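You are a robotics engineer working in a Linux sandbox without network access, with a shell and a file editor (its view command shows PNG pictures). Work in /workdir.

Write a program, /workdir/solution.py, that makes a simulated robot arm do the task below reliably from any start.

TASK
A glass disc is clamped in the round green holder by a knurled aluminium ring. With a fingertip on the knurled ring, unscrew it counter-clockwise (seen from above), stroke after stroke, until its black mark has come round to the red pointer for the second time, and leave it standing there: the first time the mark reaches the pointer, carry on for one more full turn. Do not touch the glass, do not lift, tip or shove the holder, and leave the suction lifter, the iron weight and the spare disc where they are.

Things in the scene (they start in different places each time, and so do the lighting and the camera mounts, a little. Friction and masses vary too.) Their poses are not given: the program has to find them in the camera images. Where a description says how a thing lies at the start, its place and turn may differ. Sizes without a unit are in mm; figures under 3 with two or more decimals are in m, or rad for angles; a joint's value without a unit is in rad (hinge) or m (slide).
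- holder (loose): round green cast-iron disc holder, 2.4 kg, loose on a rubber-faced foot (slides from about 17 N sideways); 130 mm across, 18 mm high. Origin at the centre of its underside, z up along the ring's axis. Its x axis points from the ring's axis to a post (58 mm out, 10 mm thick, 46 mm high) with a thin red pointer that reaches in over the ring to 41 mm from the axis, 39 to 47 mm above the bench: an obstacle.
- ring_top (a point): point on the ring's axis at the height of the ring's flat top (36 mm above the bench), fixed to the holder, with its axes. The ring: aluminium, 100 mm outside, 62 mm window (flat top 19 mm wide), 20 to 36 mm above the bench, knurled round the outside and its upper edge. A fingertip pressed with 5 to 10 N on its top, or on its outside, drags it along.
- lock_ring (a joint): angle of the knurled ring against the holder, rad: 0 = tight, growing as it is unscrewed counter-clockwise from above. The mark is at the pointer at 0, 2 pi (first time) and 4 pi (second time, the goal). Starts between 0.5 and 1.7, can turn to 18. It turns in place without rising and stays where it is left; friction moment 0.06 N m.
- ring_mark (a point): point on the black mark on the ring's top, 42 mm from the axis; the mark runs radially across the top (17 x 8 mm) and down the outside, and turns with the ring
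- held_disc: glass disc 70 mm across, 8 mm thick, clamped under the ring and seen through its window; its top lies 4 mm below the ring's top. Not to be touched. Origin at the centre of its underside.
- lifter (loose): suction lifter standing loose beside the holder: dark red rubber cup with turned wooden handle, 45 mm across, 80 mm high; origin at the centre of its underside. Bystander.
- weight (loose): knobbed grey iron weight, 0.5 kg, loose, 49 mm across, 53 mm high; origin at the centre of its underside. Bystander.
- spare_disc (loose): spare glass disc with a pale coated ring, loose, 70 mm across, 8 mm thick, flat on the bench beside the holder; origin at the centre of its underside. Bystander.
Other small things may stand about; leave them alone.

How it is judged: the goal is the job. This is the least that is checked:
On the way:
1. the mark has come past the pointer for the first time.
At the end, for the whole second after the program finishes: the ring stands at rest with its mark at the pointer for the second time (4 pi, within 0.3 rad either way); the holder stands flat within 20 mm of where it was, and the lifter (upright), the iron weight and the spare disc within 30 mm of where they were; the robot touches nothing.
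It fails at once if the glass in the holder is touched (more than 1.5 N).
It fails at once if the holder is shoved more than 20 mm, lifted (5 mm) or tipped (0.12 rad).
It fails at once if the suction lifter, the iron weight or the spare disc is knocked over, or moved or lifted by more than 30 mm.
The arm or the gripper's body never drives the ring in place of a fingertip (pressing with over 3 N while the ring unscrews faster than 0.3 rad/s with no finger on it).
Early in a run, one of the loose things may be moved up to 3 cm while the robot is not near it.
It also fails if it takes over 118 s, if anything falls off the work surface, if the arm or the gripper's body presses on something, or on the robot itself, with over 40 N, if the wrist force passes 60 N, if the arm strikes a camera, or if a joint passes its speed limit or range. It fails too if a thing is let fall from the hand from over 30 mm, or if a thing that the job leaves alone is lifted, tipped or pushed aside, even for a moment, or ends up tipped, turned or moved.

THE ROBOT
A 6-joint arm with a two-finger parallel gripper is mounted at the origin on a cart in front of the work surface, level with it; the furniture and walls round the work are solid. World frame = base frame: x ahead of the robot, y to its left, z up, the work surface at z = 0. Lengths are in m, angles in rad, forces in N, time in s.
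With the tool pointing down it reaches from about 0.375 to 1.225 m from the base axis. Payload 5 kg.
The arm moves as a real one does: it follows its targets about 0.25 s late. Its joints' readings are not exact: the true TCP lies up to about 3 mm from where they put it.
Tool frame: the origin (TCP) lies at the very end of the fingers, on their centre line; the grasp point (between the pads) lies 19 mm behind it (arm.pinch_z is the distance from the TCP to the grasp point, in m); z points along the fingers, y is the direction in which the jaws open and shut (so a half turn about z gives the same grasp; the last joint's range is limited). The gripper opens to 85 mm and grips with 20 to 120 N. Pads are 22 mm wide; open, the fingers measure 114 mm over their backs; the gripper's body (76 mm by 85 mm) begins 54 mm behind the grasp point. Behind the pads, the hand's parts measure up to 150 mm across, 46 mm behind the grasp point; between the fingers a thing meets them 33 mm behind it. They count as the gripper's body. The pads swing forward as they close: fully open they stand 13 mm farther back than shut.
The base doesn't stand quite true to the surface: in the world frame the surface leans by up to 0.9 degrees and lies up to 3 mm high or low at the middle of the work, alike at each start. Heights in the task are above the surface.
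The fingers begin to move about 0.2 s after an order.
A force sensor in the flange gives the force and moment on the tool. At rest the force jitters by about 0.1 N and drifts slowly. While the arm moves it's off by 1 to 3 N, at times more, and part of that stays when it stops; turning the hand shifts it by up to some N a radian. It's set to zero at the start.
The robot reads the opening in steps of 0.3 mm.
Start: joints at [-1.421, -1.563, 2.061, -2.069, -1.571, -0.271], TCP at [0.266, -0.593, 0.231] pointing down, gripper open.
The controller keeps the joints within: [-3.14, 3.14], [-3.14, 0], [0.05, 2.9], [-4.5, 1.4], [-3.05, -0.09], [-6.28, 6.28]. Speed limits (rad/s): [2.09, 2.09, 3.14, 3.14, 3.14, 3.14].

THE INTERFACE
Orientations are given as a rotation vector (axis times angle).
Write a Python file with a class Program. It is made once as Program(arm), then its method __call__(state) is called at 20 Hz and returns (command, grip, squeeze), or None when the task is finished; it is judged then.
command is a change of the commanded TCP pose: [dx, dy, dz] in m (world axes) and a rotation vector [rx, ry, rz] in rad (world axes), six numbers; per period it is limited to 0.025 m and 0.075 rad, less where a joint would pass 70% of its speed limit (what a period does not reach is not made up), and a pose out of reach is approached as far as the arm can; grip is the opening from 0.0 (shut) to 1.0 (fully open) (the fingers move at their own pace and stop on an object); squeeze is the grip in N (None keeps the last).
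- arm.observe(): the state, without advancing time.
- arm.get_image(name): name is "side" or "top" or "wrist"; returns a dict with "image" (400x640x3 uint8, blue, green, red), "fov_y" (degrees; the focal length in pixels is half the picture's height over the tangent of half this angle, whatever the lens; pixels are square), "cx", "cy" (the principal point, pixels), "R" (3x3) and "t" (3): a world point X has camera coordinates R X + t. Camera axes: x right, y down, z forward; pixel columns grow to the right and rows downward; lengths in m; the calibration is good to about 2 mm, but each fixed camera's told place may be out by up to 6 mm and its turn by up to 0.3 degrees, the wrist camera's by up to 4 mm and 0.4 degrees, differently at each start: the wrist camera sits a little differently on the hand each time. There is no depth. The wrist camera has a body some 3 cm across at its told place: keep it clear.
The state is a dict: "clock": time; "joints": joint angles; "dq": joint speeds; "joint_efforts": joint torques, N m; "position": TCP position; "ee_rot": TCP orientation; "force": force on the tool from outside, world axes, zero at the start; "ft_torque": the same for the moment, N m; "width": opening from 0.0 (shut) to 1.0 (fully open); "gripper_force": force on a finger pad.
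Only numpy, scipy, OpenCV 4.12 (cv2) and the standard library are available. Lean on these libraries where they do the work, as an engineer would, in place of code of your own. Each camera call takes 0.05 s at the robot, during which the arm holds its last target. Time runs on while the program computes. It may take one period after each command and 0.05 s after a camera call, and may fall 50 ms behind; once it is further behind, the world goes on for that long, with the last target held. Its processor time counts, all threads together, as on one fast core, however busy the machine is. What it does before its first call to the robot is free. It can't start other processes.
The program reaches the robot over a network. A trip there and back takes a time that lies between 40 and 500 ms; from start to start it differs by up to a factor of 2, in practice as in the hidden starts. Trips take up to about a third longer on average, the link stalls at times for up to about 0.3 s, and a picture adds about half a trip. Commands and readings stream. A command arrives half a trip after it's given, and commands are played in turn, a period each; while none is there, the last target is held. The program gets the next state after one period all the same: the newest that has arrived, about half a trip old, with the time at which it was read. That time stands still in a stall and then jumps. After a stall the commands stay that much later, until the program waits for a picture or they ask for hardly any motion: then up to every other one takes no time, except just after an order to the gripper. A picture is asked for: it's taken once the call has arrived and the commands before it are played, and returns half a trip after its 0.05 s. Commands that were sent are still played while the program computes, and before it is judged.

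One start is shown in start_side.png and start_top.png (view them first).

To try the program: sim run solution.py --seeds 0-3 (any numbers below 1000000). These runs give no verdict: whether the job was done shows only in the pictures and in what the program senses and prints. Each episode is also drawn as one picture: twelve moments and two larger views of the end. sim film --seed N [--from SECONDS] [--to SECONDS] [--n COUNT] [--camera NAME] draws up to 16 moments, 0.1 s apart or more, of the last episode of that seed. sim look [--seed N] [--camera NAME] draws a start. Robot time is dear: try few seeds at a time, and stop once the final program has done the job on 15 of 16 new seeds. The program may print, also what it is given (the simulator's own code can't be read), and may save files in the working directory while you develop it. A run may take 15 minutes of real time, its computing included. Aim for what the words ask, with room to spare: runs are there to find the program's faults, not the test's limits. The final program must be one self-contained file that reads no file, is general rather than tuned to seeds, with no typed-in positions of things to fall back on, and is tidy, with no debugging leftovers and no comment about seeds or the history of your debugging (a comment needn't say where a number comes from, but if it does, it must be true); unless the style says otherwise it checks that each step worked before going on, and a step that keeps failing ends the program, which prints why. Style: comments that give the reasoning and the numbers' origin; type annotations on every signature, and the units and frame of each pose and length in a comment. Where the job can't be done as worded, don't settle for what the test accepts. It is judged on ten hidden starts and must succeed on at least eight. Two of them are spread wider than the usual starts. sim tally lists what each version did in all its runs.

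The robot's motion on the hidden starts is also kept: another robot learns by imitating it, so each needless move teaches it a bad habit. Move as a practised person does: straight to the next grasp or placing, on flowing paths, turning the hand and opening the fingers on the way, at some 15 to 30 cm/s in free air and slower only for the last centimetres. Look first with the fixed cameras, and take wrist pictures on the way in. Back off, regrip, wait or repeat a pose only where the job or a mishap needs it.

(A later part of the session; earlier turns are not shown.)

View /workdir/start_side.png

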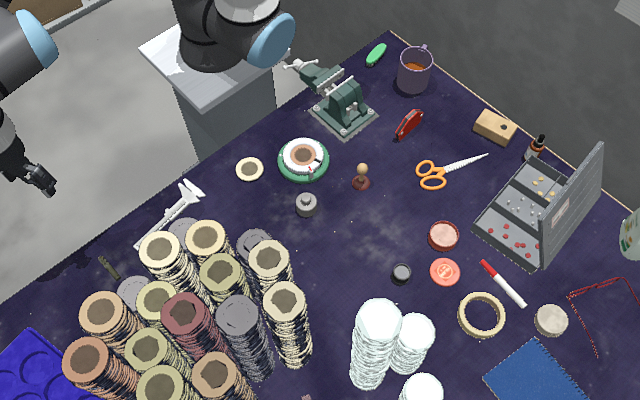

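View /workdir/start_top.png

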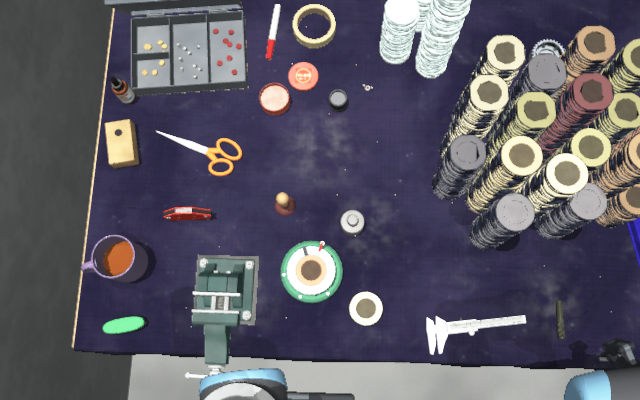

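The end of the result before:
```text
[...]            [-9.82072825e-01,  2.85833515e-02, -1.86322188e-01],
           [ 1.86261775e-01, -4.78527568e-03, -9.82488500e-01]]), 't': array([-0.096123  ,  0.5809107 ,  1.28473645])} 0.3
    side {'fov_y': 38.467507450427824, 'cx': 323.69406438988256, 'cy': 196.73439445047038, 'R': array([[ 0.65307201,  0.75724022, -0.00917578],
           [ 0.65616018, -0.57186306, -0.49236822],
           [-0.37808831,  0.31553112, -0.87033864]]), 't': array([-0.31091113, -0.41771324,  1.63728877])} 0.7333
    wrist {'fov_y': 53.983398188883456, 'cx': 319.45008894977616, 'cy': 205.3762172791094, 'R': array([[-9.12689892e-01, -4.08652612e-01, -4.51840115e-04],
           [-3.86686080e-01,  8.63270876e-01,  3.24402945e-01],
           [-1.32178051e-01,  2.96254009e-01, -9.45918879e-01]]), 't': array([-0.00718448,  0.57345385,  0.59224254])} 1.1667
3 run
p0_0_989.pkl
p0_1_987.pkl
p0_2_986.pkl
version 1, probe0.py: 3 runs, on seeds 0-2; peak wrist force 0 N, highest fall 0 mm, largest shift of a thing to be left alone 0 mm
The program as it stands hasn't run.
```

```bash
cd /workdir; cat > v.py <<'E'
import pickle,glob,cv2,numpy as np
from scipy.spatial.transform import Rotation as Ro
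np.set_printoptions(precision=4,suppress=True)
rows=[]
def bp(c,u,v,z):
    f=200/np.tan(np.radians(c['fov_y']/2)); o=-c['R'].T@c['t']; d=c['R'].T@np.array([(u-c['cx'])/f,(v-c['cy'])/f,1]); return o+d*(z-o[2])/d[2]
for f in sorted(glob.glob('data/p0*')):
    d=pickle.load(open(f,'rb')); row=[]
    for n in('top','side'):
        c=d[n]; print(n,-c['R'].T@c['t'])
        h=cv2.cvtColor(c['image'],cv2.COLOR_BGR2HSV)
        m=cv2.inRange(h,(60,90,60),(90,255,255)); k,l,s,ce=cv2.connectedComponentsWithStats(m)
        for i in range(1,k):
            if s[i,4]>100: print(s[i],bp(c,*ce[i],.018))
        i=1+np.argmax(s[1:,2]*s[1:,3]); u,v=s[i,0]+s[i,2]//2,s[i,1]+s[i,3]//2
        row.append(cv2.resize(c['image'][v-45:v+45,u-60:u+60],None,fx=5,fy=5,interpolation=cv2.INTER_NEAREST))
    rows.append(np.hstack(row))
    c=d['wrist']; Rt=Ro.from_rotvec(d['st']['ee_rot']).as_matrix()
    print('cam in tool',Rt.T@(-c['R'].T@c['t']-d['st']['position']),'\n',Rt.T@c['R'].T,'\n',Rt)
cv2.imwrite('m.png',np.vstack(rows))
cv2.imwrite('m2.png',np.vstack([d['top']['image'],d['wrist']['image']]))
E
python3 v.py
```

View /workdir/m.png

View /workdir/m2.png

```text
top [ 0.3422 -0.0992  1.3415]
[280 187  61  61 920] [ 0.5283 -0.0595  0.018 ]
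[106 308  43  20 574] [0.3361 0.3165 0.018 ]
side [ 1.0911 -0.515   1.2213]
[391  47  22  20 243] [0.3447 0.3065 0.018 ]
[313 162  53  42 198] [ 0.5598 -0.0953  0.018 ]
cam in tool [ 0.0846  0.0072 -0.1428] 
 [[ 0.0002 -0.9459 -0.3245]
 [ 1.      0.0003 -0.0004]
 [ 0.0005 -0.3245  0.9459]] 
 [[ 0.4085 -0.9128  0.    ]
 [-0.9128 -0.4085 -0.0001]
 [ 0.0001  0.     -1.    ]]
top [ 0.3284 -0.1065  1.3704]
[293 165  34  35 210] [ 0.6381 -0.0398  0.018 ]
[294 168  59  56 625] [ 0.5801 -0.0924  0.018 ]
[117 312  42  19 545] [0.345  0.3125 0.018 ]
side [ 1.0962 -0.5201  1.2165]
[369  51  21  21 245] [0.3476 0.3118 0.018 ]
[309 185  54  45 568] [ 0.6344 -0.0968  0.018 ]
cam in tool [ 0.0846  0.0072 -0.1429] 
 [[ 0.0002 -0.9459 -0.3244]
 [ 1.      0.0003 -0.0004]
 [ 0.0005 -0.3244  0.9459]] 
 [[ 0.4085 -0.9128 -0.    ]
 [-0.9128 -0.4085 -0.0001]
 [ 0.      0.     -1.    ]]
top [ 0.3424 -0.0885  1.3459]
[317 181  61  60 877] [ 0.5744 -0.1173  0.018 ]
[115 316  43  18 563] [0.3451 0.3112 0.018 ]
side [ 1.0735 -0.5201  1.1981]
[384  46  22  21 255] [0.3369 0.3127 0.018 ]
[304 184  54  48 636] [ 0.5996 -0.1337  0.018 ]
cam in tool [ 0.0846  0.0072 -0.1429] 
 [[ 0.0001 -0.9459 -0.3245]
 [ 1.      0.0003 -0.0004]
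 [ 0.0005 -0.3245  0.9459]] 
 [[ 0.4085 -0.9127  0.    ]
 [-0.9127 -0.4085 -0.0001]
 [ 0.0001  0.     -1.    ]]
```

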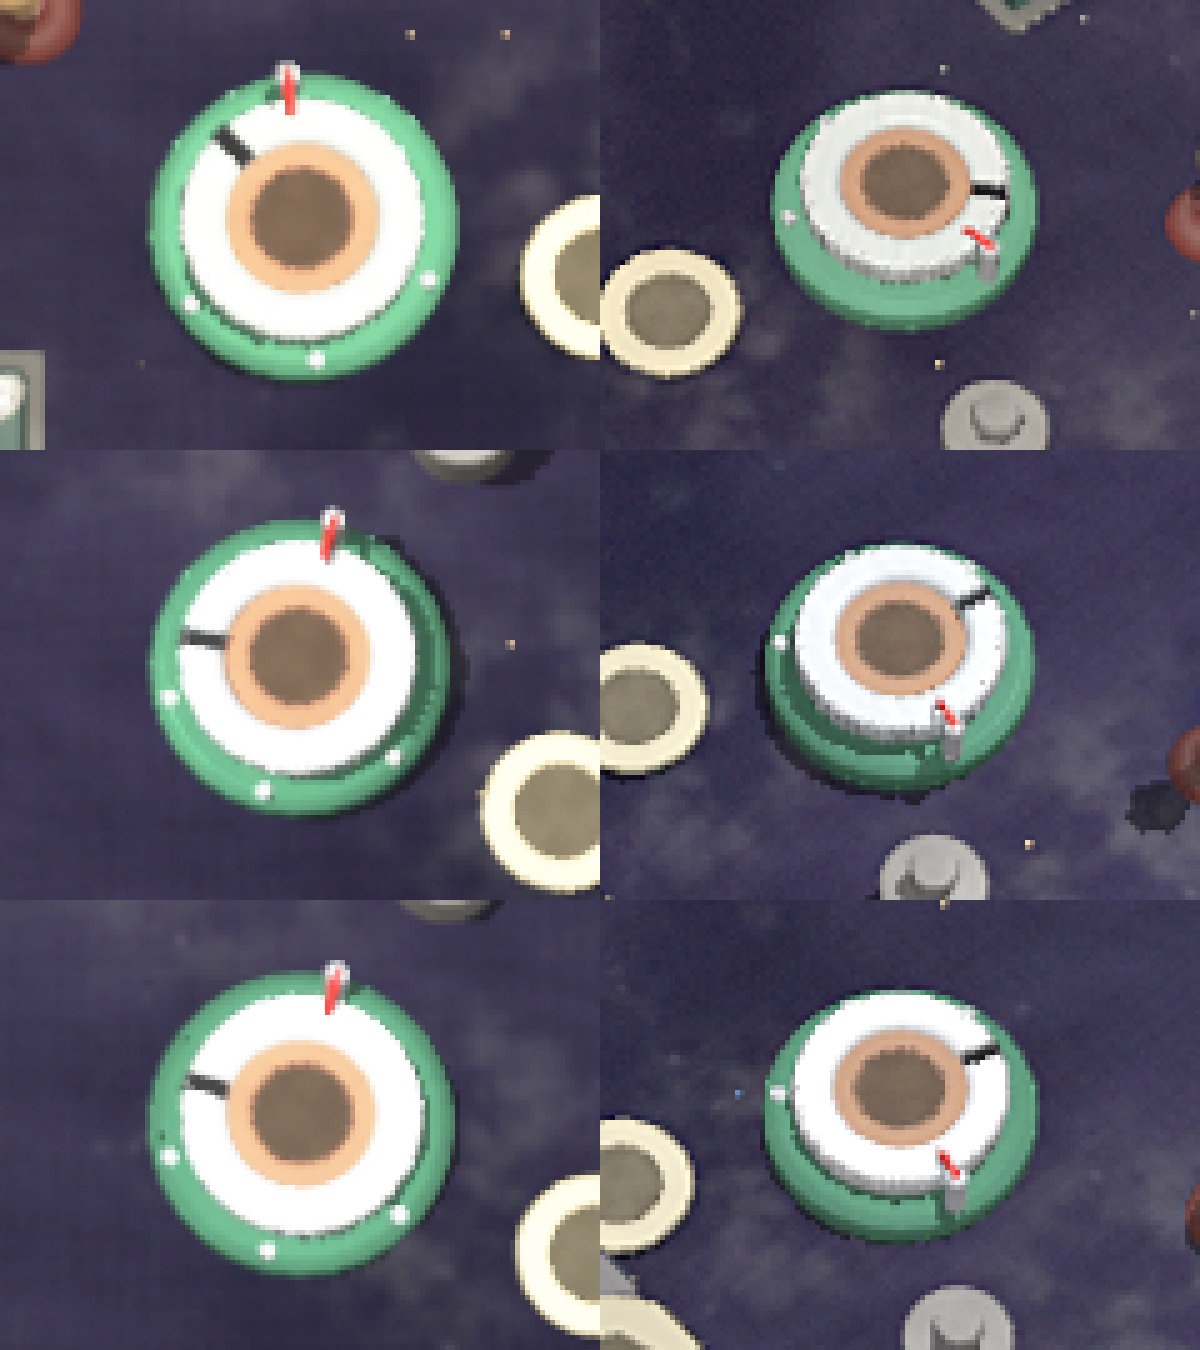

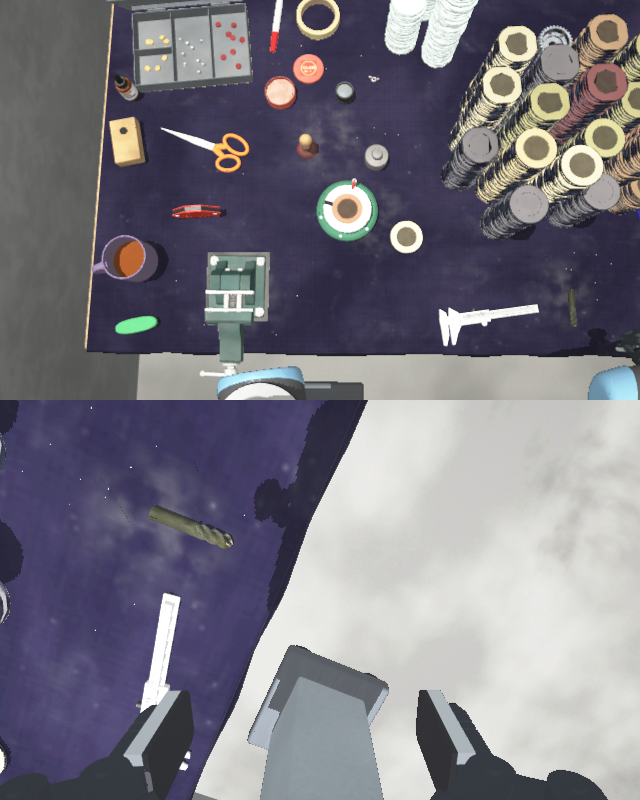

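```bash
cd /workdir; cat > v2.py <<'E'
import pickle,glob,cv2,numpy as np
np.set_printoptions(precision=3,suppress=True)
d=pickle.load(open(sorted(glob.glob('data/p0*'))[2],'rb'))
def ray(c,u,v):
    f=200/np.tan(np.radians(c['fov_y']/2)); o=-c['R'].T@c['t']; d=c['R'].T@np.array([(u-c['cx'])/f,(v-c['cy'])/f,1]); return o,d/np.linalg.norm(d)
def tri(a,b):
    A=0;B=0
    for o,dd in (ray(d['top'],*a),ray(d['side'],*b)):
        P=np.eye(3)-np.outer(dd,dd);A=A+P;B=B+P@o
    X=np.linalg.solve(A,B); return X,np.linalg.norm(P@(X-o))
for a,b in [((529,204),(185,226)),((601,191),(133,283)),((481,144),(259,240)),((536,148),(209,236)),((582,164),(162,246)),((502,83),(272,260)),((550,101),(224,273)),((517,42),(289,302)),((306,139),(401,213))]:
    print(a,b,*tri(a,b))
cv2.imwrite('m.png',cv2.resize(np.vstack([d['top']['image'],d['side']['image']]),None,fx=1.8,fy=1.8))
E
python3 v2.py
```

View /workdir/m.png

```text
(529, 204) (185, 226) [ 0.549 -0.429  0.264] 0.003497002005985325
(601, 191) (133, 283) [ 0.576 -0.56   0.251] 0.001963107865063752
(481, 144) (259, 240) [ 0.657 -0.346  0.267] 0.0007060120349232781
(536, 148) (209, 236) [ 0.63  -0.419  0.338] 0.0005425570176257533
(582, 164) (162, 246) [ 0.601 -0.489  0.348] 0.0002858276087263302
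(502, 83) (272, 260) [ 0.736 -0.366  0.351] 0.0002614616882199623
(550, 101) (224, 273) [ 0.706 -0.44   0.354] 0.002128108097788749
(517, 42) (289, 302) [ 0.809 -0.39   0.354] 0.0026339537908533785
(306, 139) (401, 213) [ 0.72  -0.032  0.079] 0.00047767814641088666
```

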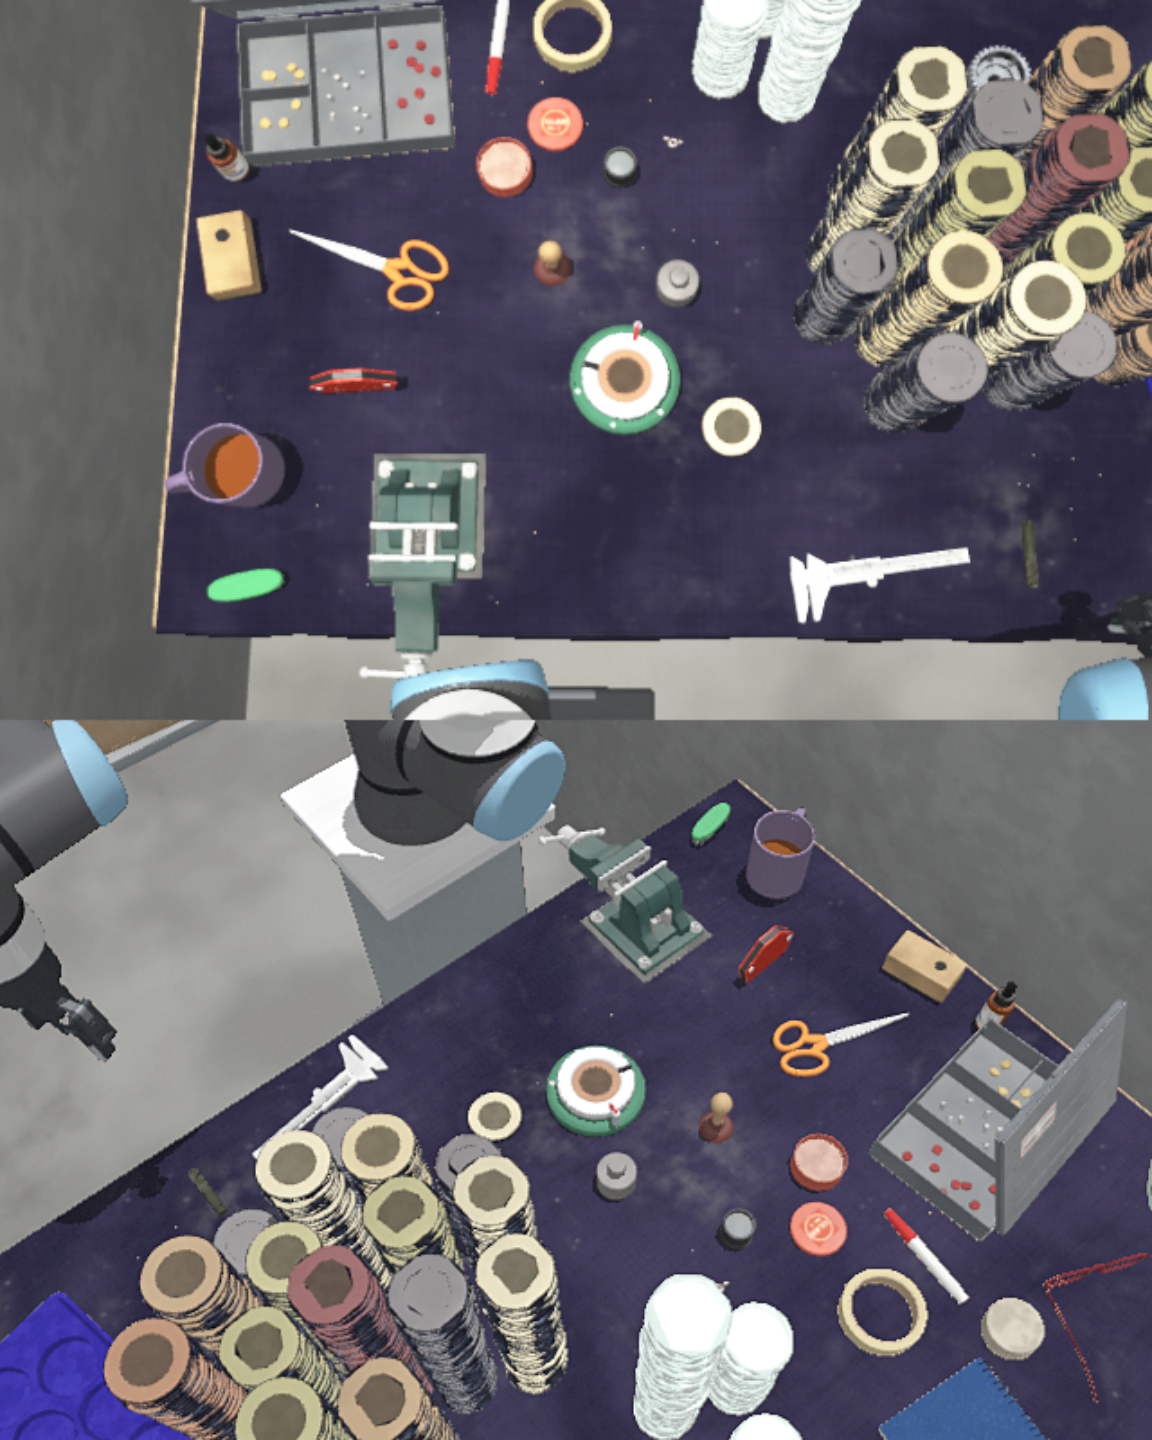

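```bash
cd /workdir; cat > probe1.py <<'E'
import numpy as np, pickle, os, cv2
from scipy.spatial.transform import Rotation as Ro
def proj(c,X):
    f=200/np.tan(np.radians(c['fov_y']/2)); p=X@c['R'].T+c['t']
    return (p[...,:2]/p[...,2:]*f+[c['cx'],c['cy']]).astype(np.float32)
def ortho(c,z):
    x,y=np.meshgrid(np.arange(.3,.9,.002),np.arange(-.4,.3,.002),indexing='ij'); X=np.stack([x,y,0*x+z],-1)
    return cv2.remap(c['image'],proj(c,X),None,cv2.INTER_LINEAR).astype(np.float32),X
def ann(a,b):
    r=np.hypot(*np.mgrid[-35:36,-35:36])*.002; k=((r>=a)&(r<=b)).astype(np.float32); return k/k.sum()
def find(c):
    g,X=ortho(c,.018); w,X=ortho(c,.036)
    G=((g[...,1]>1.25*g[...,2])&(g[...,1]>1.1*g[...,0])).astype(np.float32)
    W=((w.min(-1)>.8*w.max(-1))&(w.min(-1)>130)).astype(np.float32)
    s=cv2.filter2D(G,-1,ann(.052,.064))*(cv2.filter2D(W,-1,ann(.031,.05))-cv2.filter2D(W,-1,ann(0,.031)))
    i=np.unravel_index(s.argmax(),s.shape); return X[i]
class Program:
    def __init__(s, arm):
        s.arm=arm; s.g=s.run(); s.log=[]; s.pics=[]
    def __call__(s, st):
        s.st=st
        try: c=next(s.g)
        except StopIteration:
            pickle.dump((s.log,s.pics),open(f'/workdir/data/p1_{s.c[0]:.3f}_{s.c[1]:.3f}.pkl','wb')); return None
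        s.log.append((st,s.p.copy())); return c
    def pic(s,n='wrist'):
        c=s.arm.get_image(n); s.pics.append((n,c,s.arm.observe(),s.p.copy(),len(s.log))); return c
    def step(s,p,dr=np.zeros(3)):
        d=p-s.p; s.p=p.copy(); return (np.r_[d,dr],0.0,40)
    def move(s,p,T,ctrl=None,dr=np.zeros(3)):
        a=s.p.copy(); ctrl=(a+p)/2 if ctrl is None else ctrl; n=int(T*20); u0=0
        for i in range(1,n+1):
            u=.5-.5*np.cos(np.pi*i/n); yield s.step((1-u)**2*a+2*u*(1-u)*ctrl+u*u*p,dr*(u-u0)); u0=u
    def wait(s,T):
        for i in range(int(T*20)): yield s.step(s.p)
    def run(s):
        s.p=s.st['position'].copy()
        a=find(s.pic('top')); b=find(s.pic('side')); print(a,b); c=s.c=(a+b)/2
        R0=Ro.from_rotvec(s.st['ee_rot']); dr=(Ro.from_rotvec([np.pi,0,0])*R0.inv()).as_rotvec()
        h=c+[-.03,0,.10]; m=(s.p+h)/2; m[:2]*=.42/np.hypot(*m[:2]); m[2]=s.p[2]
        yield from s.move(h,3.2,m,dr); s.pic(); yield from s.wait(.6); s.pic()
        an=1.57; P=lambda an,z:np.r_[c[:2]+.043*np.array([np.cos(an),np.sin(an)]),z]
        yield from s.move(P(an,.046),1.2); yield from s.wait(.8); s.pic()
        f0=s.st['force'][2]
        while s.st['force'][2]-f0<5 and s.p[2]>.026: yield s.step(s.p-[0,0,.0001])
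        yield from s.wait(1.5); s.pic()
        z=s.p[2]
        for i in range(40):
            z+=np.clip((s.st['force'][2]-f0-8)*3e-6,-1e-4,1e-4); yield s.step(P(an,z))
        for i in range(120):
            an+=.025*min(1,(i+1)/10,(120-i)/10)
            z+=np.clip((s.st['force'][2]-f0-8)*3e-6,-1e-4,1e-4); yield s.step(P(an,z))
        yield from s.wait(.8); s.pic()
        yield from s.move(s.p+[0,0,.03],.6); yield from s.wait(.6); s.pic(); s.pic('top'); s.pic('side')
E
sim run probe1.py --seeds 0; ls data pics
```

```text
seed 0: ran (29.65 s)
  peaks (forces smoothed over 0.04 s; joint_speed as a share of its limit): {'wrist_N': 22.31, 'joint_speed': 0.26}
  printed:
    [ 0.584 -0.116  0.036] [ 0.578 -0.114  0.036]
seed 0 drawn, picture: /workdir/pics/film_4_0.png
1 run
data:
p0_0_989.pkl
p0_1_987.pkl
p0_2_986.pkl
p1_0.581_-0.115.pkl

pics:
film_4_0.png
look_1.png
look_2.png
look_3.png
look_4.png
look_5.png
look_6.png
look_7.png
```

```bash
cd /workdir; cat > v3.py <<'E'
import pickle,glob,cv2,numpy as np
np.set_printoptions(precision=4,suppress=True,linewidth=150)
log,pics=pickle.load(open(glob.glob('data/p1*')[0],'rb'))
for i,(s,p) in enumerate(log):
    if i%3==0 and i>55: print(i,round(s['clock'],2),p*1000,(s['position']-p)*1000,s['force'].round(1),s['ft_torque'].round(2),round(s['width'],3))
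w=[p[1]['image'] for p in pics if p[0]=='wrist']
for p in pics: print(p[0],p[2]['clock'],p[4],p[2]['position'],p[3])
cv2.imwrite('m.png',np.vstack([np.hstack(w[i:i+2]) for i in (0,2,4)]))
E
python3 v3.py; python3 -c "import matplotlib"
```

View /workdir/m.png

View /workdir/pics/film_4_0.png

```text
57 3.67 [ 541.0197 -121.9721  140.0604] [-68.7478 -59.4566  27.8519] [-7.5 -1.9 -0.1] [-0.02  0.22  0.05] 0.0
60 3.83 [ 548.4755 -116.7387  137.0289] [-53.9571 -44.0091  22.1272] [-6.2 -2.3  0.4] [-0.04  0.22  0.06] 0.0
63 3.98 [ 551. -115.  136.] [-38.8743 -30.5759  16.1129] [-7.1 -2.4 -0.3] [-0.06  0.22  0.05] 0.0
66 4.62 [ 551. -115.  136.] [-1.1556 -0.913   0.5389] [-7.7 -3.2  0. ] [-0.1   0.26  0.07] 0.0
69 4.78 [ 551. -115.  136.] [-0.3803 -0.312   0.1902] [-7.9 -3.2  0. ] [-0.1   0.27  0.07] 0.0
72 4.93 [ 551. -115.  136.] [-0.1003 -0.124   0.0943] [-7.7 -2.8 -0.1] [-0.1   0.27  0.06] 0.0
75 5.08 [ 551. -115.  136.] [-0.0235 -0.0602  0.0289] [-7.7 -3.1 -0.3] [-0.12  0.28  0.06] 0.0
78 5.71 [ 552.1431 -113.3634  132.5746] [-1.1216 -1.6694  3.4708] [-7.8 -3.1 -0.1] [-0.1   0.28  0.07] 0.0
81 5.87 [ 555.3984 -108.7028  122.8198] [-4.3936 -6.3023 13.1722] [-7.9 -3.   0. ] [-0.11  0.27  0.07] 0.0
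84 6.03 [ 560.2703 -101.7277  108.2208] [ -9.2472 -13.2521  27.7502] [-7.9 -3.   0.1] [-0.11  0.28  0.05] 0.0
87 6.17 [566.0171 -93.5     91.    ] [-14.491  -20.943   43.8096] [-8.  -3.   0.4] [-0.12  0.29  0.06] 0.0
90 6.33 [571.7639 -85.2723  73.7792] [-18.3593 -26.6405  55.6897] [-8.1 -3.3  1.1] [-0.11  0.28  0.06] 0.0
93 6.47 [576.6358 -78.2972  59.1802] [-20.0564 -29.191   60.8381] [-8.3 -3.3  0.5] [-0.11  0.29  0.06] 0.0
96 6.62 [579.8911 -73.6366  49.4254] [-18.5852 -27.273   56.7521] [-7.8 -2.6  0.3] [-0.1   0.27  0.06] 0.0
99 6.77 [581.0342 -72.      46.    ] [-14.3391 -21.2695  44.0666] [-7.7 -3.4 -0.4] [-0.11  0.26  0.05] 0.0
102 6.92 [581.0342 -72.      46.    ] [ -9.0842 -13.6418  28.1628] [-8.3 -2.7  0.7] [-0.08  0.25  0.06] 0.0
105 7.07 [581.0342 -72.      46.    ] [-4.7583 -7.2597 14.8338] [-7.8 -2.8  0.1] [-0.08  0.25  0.06] 0.0
108 7.21 [581.0342 -72.      46.    ] [-2.1065 -3.1738  6.4479] [-7.4 -2.4 -0.3] [-0.07  0.23  0.04] 0.0
111 7.36 [581.0342 -72.      46.    ] [-0.7745 -1.1108  2.2554] [-7.2 -3.2 -0.2] [-0.09  0.25  0.07] 0.0
114 7.52 [581.0342 -72.      46.    ] [-0.2529 -0.3677  0.7055] [-7.1 -3.1 -0.1] [-0.11  0.25  0.07] 0.0
117 8.17 [581.0342 -72.      45.8   ] [ 0.037  -0.0374  0.248 ] [-7.  -2.8 -0.1] [-0.1   0.24  0.06] 0.0
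120 8.32 [581.0342 -72.      45.5   ] [ 0.0284 -0.0272  0.5229] [-6.9 -2.6 -0. ] [-0.09  0.25  0.05] 0.0
123 8.47 [581.0342 -72.      45.2   ] [ 0.007  -0.0212  0.8201] [-7.  -2.8  0. ] [-0.1   0.24  0.06] 0.0
126 8.6 [581.0342 -72.      44.9   ] [ 0.0386 -0.0471  1.0937] [-6.9 -2.8 -0. ] [-0.09  0.24  0.05] 0.0
129 8.77 [581.0342 -72.      44.6   ] [ 0.0382 -0.0405  1.1404] [-6.9 -2.8 -0.2] [-0.1   0.26  0.05] 0.0
132 8.92 [581.0342 -72.      44.3   ] [ 0.0308 -0.0245  1.1859] [-7.1 -2.8 -0. ] [-0.1   0.24  0.05] 0.0
135 9.06 [581.0342 -72.      44.    ] [ 0.0355 -0.0077  1.2219] [-7.4 -2.9  0. ] [-0.12  0.26  0.06] 0.0
138 9.21 [581.0342 -72.      43.7   ] [ 0.0285 -0.0103  1.2293] [-7.4 -3.2  0. ] [-0.1   0.25  0.05] 0.0
141 9.36 [581.0342 -72.      43.4   ] [-0.0029 -0.006   1.215 ] [-7.2 -2.7  0.1] [-0.1   0.25  0.05] 0.0
144 9.45 [581.0342 -72.      43.1   ] [ 0.0062 -0.0121  1.3446] [-7.3 -2.9  0.1] [-0.1   0.25  0.06] 0.0
147 9.66 [581.0342 -72.      42.8   ] [ 0.0264 -0.0347  1.2274] [-7.2 -3.3  0.1] [-0.1   0.26  0.04] 0.0
150 9.82 [581.0342 -72.      42.5   ] [ 0.0159 -0.0305  1.2231] [-7.2 -3.2  0.1] [-0.13  0.25  0.05] 0.0
153 9.97 [581.0342 -72.      42.2   ] [ 0.0498 -0.0455  1.2274] [-7.6 -3.4  0.1] [-0.11  0.26  0.06] 0.0
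156 10.11 [581.0342 -72.      41.9   ] [ 0.0578 -0.0404  1.2657] [-7.5 -3.1  0.5] [-0.1   0.26  0.06] 0.0
159 10.27 [581.0342 -72.      41.6   ] [0.0083 0.0102 1.1948] [-7.3 -3.1  0.1] [-0.11  0.25  0.07] 0.0
162 10.43 [581.0342 -72.      41.3   ] [ 0.0351 -0.0352  1.1924] [-7.1 -3.2  0.4] [-0.1   0.24  0.07] 0.0
165 10.57 [581.0342 -72.      41.    ] [ 0.0476 -0.0286  1.1978] [-7.5 -3.1  0.4] [-0.11  0.26  0.05] 0.0
168 10.71 [581.0342 -72.      40.7   ] [0.0325 0.0121 1.2184] [-7.3 -3.1  0.4] [-0.1   0.25  0.06] 0.0
171 10.87 [581.0342 -72.      40.4   ] [ 0.0322 -0.0296  1.1932] [-7.4 -3.   0.5] [-0.11  0.26  0.06] 0.0
174 11.03 [581.0342 -72.      40.1   ] [ 0.0511 -0.0174  1.1872] [-7.4 -2.9  0.5] [-0.11  0.26  0.06] 0.0
177 11.17 [581.0342 -72.      39.8   ] [ 0.0234 -0.0105  1.1968] [-7.7 -2.9  0.2] [-0.1   0.25  0.06] 0.0
180 11.32 [581.0342 -72.      39.5   ] [ 0.0378 -0.01    1.1799] [-7.8 -3.   0. ] [-0.1   0.27  0.06] 0.0
183 11.47 [581.0342 -72.      39.2   ] [ 0.0697 -0.0455  1.2176] [-7.6 -3.  -0.3] [-0.1   0.27  0.07] 0.0
186 11.62 [581.0342 -72.      38.9   ] [ 0.0381 -0.0504  1.2329] [-7.7 -2.9  0. ] [-0.09  0.27  0.07] 0.0
189 11.76 [581.0342 -72.      38.6   ] [ 0.023  -0.0414  1.2075] [-7.5 -2.9  0.2] [-0.1   0.27  0.05] 0.0
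192 11.93 [581.0342 -72.      38.3   ] [ 0.0027 -0.0234  1.1709] [-7.4 -3.   0.2] [-0.1   0.24  0.06] 0.0
195 12.07 [581.0342 -72.      38.    ] [ 0.0144 -0.042   1.2085] [-7.1 -3.1 -0.1] [-0.09  0.25  0.05] 0.0
198 12.22 [581.0342 -72.      37.7   ] [ 0.0247 -0.0061  1.196 ] [-7.4 -2.7 -0. ] [-0.11  0.26  0.07] 0.0
201 12.36 [581.0342 -72.      37.4   ] [ 0.0417 -0.071   1.2727] [-7.3 -2.7 -0.1] [-0.09  0.27  0.05] 0.0
204 12.5 [581.0342 -72.      37.1   ] [ 0.0225 -0.015   1.2481] [-7.1 -2.7  0.2] [-0.09  0.24  0.07] 0.0
207 12.66 [581.0342 -72.      36.8   ] [ 0.0547 -0.0324  1.2697] [-7.  -2.6  0.3] [-0.09  0.25  0.05] 0.0
210 12.82 [581.0342 -72.      36.5   ] [ 0.0357 -0.0055  1.2243] [-7.2 -2.6 -0.1] [-0.08  0.24  0.06] 0.0
213 12.97 [581.0342 -72.      36.2   ] [ 0.0434 -0.0526  1.2227] [-7.1 -2.9  0.4] [-0.1   0.26  0.05] 0.0
216 13.11 [581.0342 -72.      35.9   ] [0.0125 0.0145 1.2218] [-7.  -2.6  0.1] [-0.09  0.25  0.06] 0.0
219 13.25 [581.0342 -72.      35.6   ] [-0.0008 -0.0381  1.2297] [-7.2 -2.8  0.3] [-0.1   0.25  0.06] 0.0
222 13.41 [581.0342 -72.      35.3   ] [ 0.0473 -0.0219  1.2789] [-7.4 -3.   0.2] [-0.09  0.26  0.07] 0.0
225 13.57 [581.0342 -72.      35.    ] [ 0.0242 -0.0227  1.2201] [-7.8 -2.7  0.2] [-0.09  0.27  0.06] 0.0
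228 13.72 [581.0342 -72.      34.7   ] [ 0.0315 -0.0327  1.2232] [-7.6 -2.9  0.1] [-0.1   0.26  0.05] 0.0
231 13.88 [581.0342 -72.      34.4   ] [-0.0003 -0.015   1.2112] [-7.5 -2.7  0.3] [-0.08  0.26  0.06] 0.0
234 14.03 [581.0342 -72.      34.1   ] [ 0.0175 -0.0032  1.2079] [-7.6 -2.8  0.2] [-0.1   0.26  0.07] 0.0
237 14.17 [581.0342 -72.      33.9   ] [ 0.1315 -0.0594  1.2498] [-9.2 -1.2  6.3] [0.26 0.73 0.05] -0.0
240 14.31 [581.0342 -72.      33.9   ] [ 0.315  -0.0521  1.158 ] [-9.7 -0.1 10.5] [0.62 0.86 0.03] -0.0
243 14.47 [581.0342 -72.      33.9   ] [ 0.5657 -0.089   1.0481] [-10.    1.1  15.3] [1.02 0.99 0.01] -0.0
246 14.62 [581.0342 -72.      33.9   ] [ 0.8176 -0.1277  1.0236] [-10.6   2.2  19.1] [ 1.34  1.11 -0.02] -0.0
249 14.76 [581.0342 -72.      33.9   ] [ 0.8575 -0.1486  0.9368] [-10.7   2.7  20.4] [ 1.48  1.13 -0.01] -0.0
252 14.92 [581.0342 -72.      33.9   ] [ 0.9566 -0.1689  0.9538] [-10.7   2.8  21. ] [ 1.53  1.17 -0.03] -0.0
255 15.07 [581.0342 -72.      33.9   ] [ 0.9549 -0.1581  0.9412] [-10.9   3.1  21.2] [ 1.55  1.19 -0.02] -0.0
258 15.22 [581.0342 -72.      33.9   ] [ 0.9794 -0.1692  0.9667] [-11.    3.   21.6] [ 1.55  1.2  -0.03] -0.0
261 15.36 [581.0342 -72.      33.9   ] [ 0.9734 -0.1907  0.9592] [-10.8   2.9  21.3] [ 1.55  1.19 -0.02] -0.0
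264 15.52 [581.0342 -72.      33.9   ] [ 0.9569 -0.1669  0.9513] [-11.    2.8  21.4] [ 1.54  1.18 -0.03] -0.0
267 15.67 [581.0342 -72.      33.9399] [ 0.9838 -0.1558  0.9063] [-10.9   3.   21.3] [ 1.55  1.19 -0.02] -0.0
270 16.32 [581.0342 -72.      34.0596] [ 0.982  -0.1386  0.7958] [-11.    2.9  21.4] [ 1.56  1.2  -0.02] -0.0
273 16.4 [581.0342 -72.      34.1798] [ 0.9817 -0.1599  0.7005] [-11.    2.9  21.3] [ 1.55  1.2  -0.03] -0.0
276 16.61 [581.0342 -72.      34.2975] [ 0.9826 -0.1894  0.5996] [-10.5   3.   20.7] [ 1.52  1.13 -0.03] -0.0
279 16.77 [581.0342 -72.      34.403 ] [ 0.9571 -0.1554  0.4812] [-9.8  2.5 18.9] [ 1.45  0.86 -0.02] -0.0
282 16.93 [581.0342 -72.      34.4815] [ 0.9502 -0.179   0.4658] [-7.9  1.8 15.7] [ 1.24  0.38 -0.01] -0.0
285 17.08 [581.0342 -72.      34.5395] [ 0.8658 -0.1412  0.4193] [-7.5  1.3 13.9] [ 1.09  0.27 -0.  ] -0.0
288 17.23 [581.0342 -72.      34.5819] [ 0.7805 -0.138   0.4097] [-7.3  0.7 12.1] [0.95 0.19 0.02] -0.0
291 17.38 [581.0342 -72.      34.6094] [ 0.724  -0.142   0.4311] [-7.1  0.3 10.6] [0.84 0.17 0.02] -0.0
294 17.52 [581.0342 -72.      34.6271] [ 0.6692 -0.0844  0.4227] [-7.2 -0.   9.6] [0.74 0.13 0.03] -0.0
297 17.68 [581.0342 -72.      34.6348] [ 0.6453 -0.1298  0.4668] [-7.2 -0.4  8.5] [0.67 0.13 0.04] -0.0
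300 17.83 [581.0342 -72.      34.6356] [ 0.5997 -0.1178  0.4603] [-7.2 -0.4  7.9] [0.63 0.1  0.04] -0.0
303 17.98 [581.0342 -72.      34.6337] [ 0.5787 -0.12    0.4718] [-7.1 -0.4  7.8] [0.6  0.08 0.03] -0.0
306 18.12 [581.0342 -72.      34.6295] [ 0.5436 -0.147   0.4544] [-7.  -0.5  7.5] [0.57 0.07 0.04] -0.0
309 18.27 [580.3893 -72.0043  34.6239] [ 1.1946 -0.0882  0.4784] [-7.1 -0.6  7.2] [0.57 0.07 0.03] -0.0
312 18.42 [578.7777 -72.0575  34.6179] [ 2.8272 -0.0488  0.5049] [-6.9 -0.7  7.2] [0.56 0.07 0.04] -0.0
315 18.56 [576.2067 -72.268   34.6126] [5.3903 0.1563 0.5023] [-7.1 -0.7  7.4] [0.56 0.07 0.04] -0.0
318 18.73 [573.0183 -72.7473  34.603 ] [8.3067 0.5723 0.5187] [-6.5 -1.   6.7] [ 0.4  -0.06  0.05] -0.0
321 18.88 [569.8748 -73.4641  34.5859] [10.6033  1.2649  0.5192] [-5.5 -1.3  5.8] [ 0.34 -0.3   0.09] -0.0
324 19.02 [566.7938 -74.4145  34.5663] [11.9812  2.0935  0.5691] [-5.2 -1.9  5.8] [ 0.28 -0.31  0.09] -0.0
327 19.17 [563.7926 -75.5931  34.5499] [12.5805  3.058   0.5437] [-5.1 -1.3  6.3] [ 0.3  -0.29  0.09] -0.0
330 19.32 [560.8883 -76.9932  34.5355] [12.447   3.849   0.6209] [-5.4 -1.3  6.2] [ 0.32 -0.27  0.08] -0.0
333 19.48 [558.097 -78.607  34.523] [12.1963  4.764   0.6156] [-5.5 -1.   6.8] [ 0.38 -0.27  0.09] -0.0
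336 19.62 [555.4344 -80.4254  34.5192] [11.8249  5.6084  0.5985] [-5.  -0.1  7.8] [ 0.47 -0.25  0.1 ] -0.0
339 19.78 [552.9156 -82.4382  34.5226] [11.2035  6.3494  0.5733] [-5.3 -0.2  8.6] [ 0.56 -0.19  0.1 ] -0.0
342 19.93 [550.5547 -84.6341  34.5288] [10.7999  7.1753  0.6011] [-5.8  0.1  9.1] [ 0.65 -0.15  0.1 ] -0.0
345 20.07 [548.365  -87.0007  34.5433] [10.4176  8.0414  0.5943] [-5.7  0.8  9.7] [ 0.76 -0.08  0.11] -0.0
348 20.23 [546.3588 -89.5248  34.5651] [9.8016 8.7503 0.5681] [-6.7  0.7 10.3] [ 0.83 -0.    0.11] -0.0
351 20.38 [544.5473 -92.1921  34.5913] [9.1093 9.437  0.532 ] [-6.4  0.4 11. ] [0.88 0.07 0.11] -0.0
354 20.52 [542.9408 -94.9876  34.6209] [ 8.3674 10.0415  0.5281] [-6.5  0.6 11.6] [0.95 0.13 0.12] -0.0
357 20.68 [541.5483 -97.8956  34.6536] [ 7.5894 10.5867  0.5256] [-6.6  1.3 11.6] [0.99 0.23 0.12] -0.0
360 20.82 [ 540.3775 -100.8998   34.6921] [ 6.7903 11.0538  0.5414] [-7.8  1.  12.6] [1.   0.33 0.11] -0.0
363 20.97 [ 539.4352 -103.9832   34.7305] [ 5.9749 11.6079  0.4794] [-7.6  1.  12.2] [0.99 0.38 0.12] -0.0
366 21.12 [ 538.7266 -107.1287   34.7737] [ 4.9928 11.7928  0.4659] [-7.9  1.4 12.9] [0.97 0.45 0.12] -0.0
369 21.27 [ 538.2556 -110.3183   34.8202] [ 4.038  12.1044  0.4232] [-8.1  1.6 13.1] [0.97 0.5  0.12] -0.0
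372 21.43 [ 538.025  -113.5343   34.863 ] [ 3.0761 12.3385  0.3977] [-7.9  1.7 12.7] [0.93 0.53 0.12] -0.0
375 21.58 [ 538.036  -116.7585   34.9028] [ 2.1019 12.3066  0.4303] [-8.6  1.2 12. ] [0.89 0.59 0.12] -0.0
378 21.72 [ 538.2885 -119.9729   34.9397] [ 1.2235 12.7088  0.4189] [-8.5  0.9 12.2] [0.85 0.62 0.13] -0.0
381 21.88 [ 538.7812 -123.1592   34.9782] [ 0.1636 12.5458  0.3722] [-8.7  0.4 12.2] [0.81 0.63 0.12] -0.0
384 22.02 [ 539.5113 -126.2997   35.0172] [-0.815  12.672   0.3655] [-8.8  0.7 11.9] [0.76 0.67 0.11] -0.0
387 22.18 [ 540.4746 -129.3767   35.0521] [-1.7644 12.3378  0.3745] [-9.   0.3 11.6] [0.73 0.7  0.11] -0.0
390 22.32 [ 541.6657 -132.3729   35.0828] [-2.699  12.1439  0.3725] [-8.8  0.6 11.3] [0.71 0.72 0.11] -0.0
393 22.48 [ 543.0781 -135.2713   35.1142] [-3.6128 11.6875  0.3816] [-9.4  0.1 11.4] [0.67 0.73 0.12] -0.0
396 22.62 [ 544.7036 -138.0558   35.1424] [-4.5501 11.4885  0.3691] [-9.5 -0.3 10.8] [0.62 0.77 0.11] -0.0
399 22.77 [ 546.5332 -140.7107   35.1683] [-5.5555 11.3234  0.286 ] [-9.3 -0.2 11. ] [0.58 0.78 0.11] -0.0
402 22.93 [ 548.5566 -143.221    35.1931] [-6.2556 10.6546  0.3761] [-9.4  0.2 11. ] [0.55 0.79 0.11] -0.0
405 23.07 [ 550.7624 -145.5726   35.218 ] [-7.2009 10.2634  0.3205] [-9.9 -0.8 11. ] [0.51 0.8  0.11] -0.0
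408 23.23 [ 553.1382 -147.7524   35.2386] [-7.8822  9.5158  0.3308] [-10.2   0.   10.4] [0.5  0.83 0.1 ] -0.0
411 23.36 [ 555.6706 -149.748    35.2569] [-8.7915  9.1219  0.335 ] [-9.5 -0.4 10. ] [0.47 0.84 0.1 ] -0.0
414 23.52 [ 558.3455 -151.5482   35.2743] [-9.2276  8.1263  0.3728] [-9.5 -0.3  9.7] [0.44 0.85 0.1 ] -0.0
417 23.68 [ 561.1477 -153.143    35.2901] [-9.7565  7.2946  0.3398] [-10.7  -1.   10. ] [0.39 0.86 0.1 ] -0.0
420 23.82 [ 563.4707 -154.2648   35.3062] [-9.8173  6.3453  0.3706] [-9.2 -0.9  9.6] [0.36 0.88 0.1 ] -0.0
423 23.98 [ 564.9551 -154.8944   35.3174] [-8.8077  5.0223  0.369 ] [-9.8 -1.3  8.9] [0.35 0.9  0.1 ] -0.0
426 24.13 [ 565.5553 -155.1305   35.3236] [-6.5834  3.3686  0.3551] [-9.5 -1.1  8.8] [0.31 0.89 0.1 ] -0.0
429 24.28 [ 565.5553 -155.1305   35.3236] [-4.0255  1.8986  0.3612] [-8.9 -0.8  9. ] [0.41 0.81 0.1 ] -0.0
432 24.42 [ 565.5553 -155.1305   35.3236] [-2.1424  0.9513  0.3668] [-9.5 -1.3  9.3] [0.4  0.83 0.1 ] -0.0
435 24.57 [ 565.5553 -155.1305   35.3236] [-0.7288  0.3081  0.3711] [-9.6 -0.6  9. ] [0.4  0.83 0.1 ] -0.0
438 24.73 [ 565.5553 -155.1305   35.3236] [-0.0546 -0.0058  0.3594] [-10.3  -0.5   8.9] [0.41 0.84 0.09] -0.0
441 24.88 [ 565.5553 -155.1305   35.3236] [ 0.1874 -0.1199  0.3712] [-10.1  -0.5   8.9] [0.43 0.84 0.1 ] -0.0
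444 25.52 [ 565.5553 -155.1305   37.3332] [ 0.3292 -0.15   -1.655 ] [-10.   -0.4   8.7] [0.43 0.85 0.1 ] -0.0
447 25.68 [ 565.5553 -155.1305   46.4413] [  0.3062  -0.1474 -10.7606] [-10.   -0.6   8.9] [0.42 0.86 0.09] -0.0
450 25.82 [ 565.5553 -155.1305   57.8236] [  0.3353  -0.1722 -22.1165] [-10.1  -0.6   8.7] [0.42 0.82 0.11] -0.0
453 25.98 [ 565.5553 -155.1305   64.8125] [  0.0393  -0.0351 -28.5363] [-8.2 -2.5  0. ] [-0.09  0.27  0.06] 0.0
456 26.12 [ 565.5553 -155.1305   65.3236] [ -0.0843   0.0404 -24.7676] [-7.  -3.1 -0.3] [-0.09  0.25  0.05] 0.0
459 26.27 [ 565.5553 -155.1305   65.3236] [  0.0587  -0.0669 -16.3864] [-7.9 -2.8 -0.7] [-0.1   0.26  0.07] 0.0
462 26.43 [ 565.5553 -155.1305   65.3236] [ 0.1574 -0.109  -7.7622] [-7.4 -3.5 -0.2] [-0.1   0.27  0.07] 0.0
465 26.58 [ 565.5553 -155.1305   65.3236] [ 0.1053 -0.1094 -2.6836] [-7.7 -3.1 -0.2] [-0.11  0.27  0.06] 0.0
top 0.3417 0 [ 0.2655 -0.5933  0.2314] [ 0.2655 -0.5933  0.2313]
side 0.8167 0 [ 0.2655 -0.5934  0.2314] [ 0.2655 -0.5933  0.2313]
wrist 4.525 64 [ 0.5486 -0.1169  0.137 ] [ 0.551 -0.115  0.136]
wrist 5.6167 76 [ 0.551 -0.115  0.136] [ 0.551 -0.115  0.136]
wrist 8.1167 116 [ 0.581 -0.072  0.046] [ 0.581 -0.072  0.046]
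wrist 16.1667 267 [ 0.582  -0.0722  0.0348] [ 0.581  -0.072   0.0339]
wrist 25.4583 443 [ 0.5659 -0.1553  0.0357] [ 0.5656 -0.1551  0.0353]
wrist 27.2667 467 [ 0.5656 -0.1552  0.0653] [ 0.5656 -0.1551  0.0653]
top 27.7333 467 [ 0.5656 -0.1551  0.0653] [ 0.5656 -0.1551  0.0653]
side 28.2083 467 [ 0.5656 -0.1552  0.0654] [ 0.5656 -0.1551  0.0653]
Traceback (most recent call last):
  File "<string>", line 1, in <module>
    import matplotlib
ModuleNotFoundError: No module named 'matplotlib'
```

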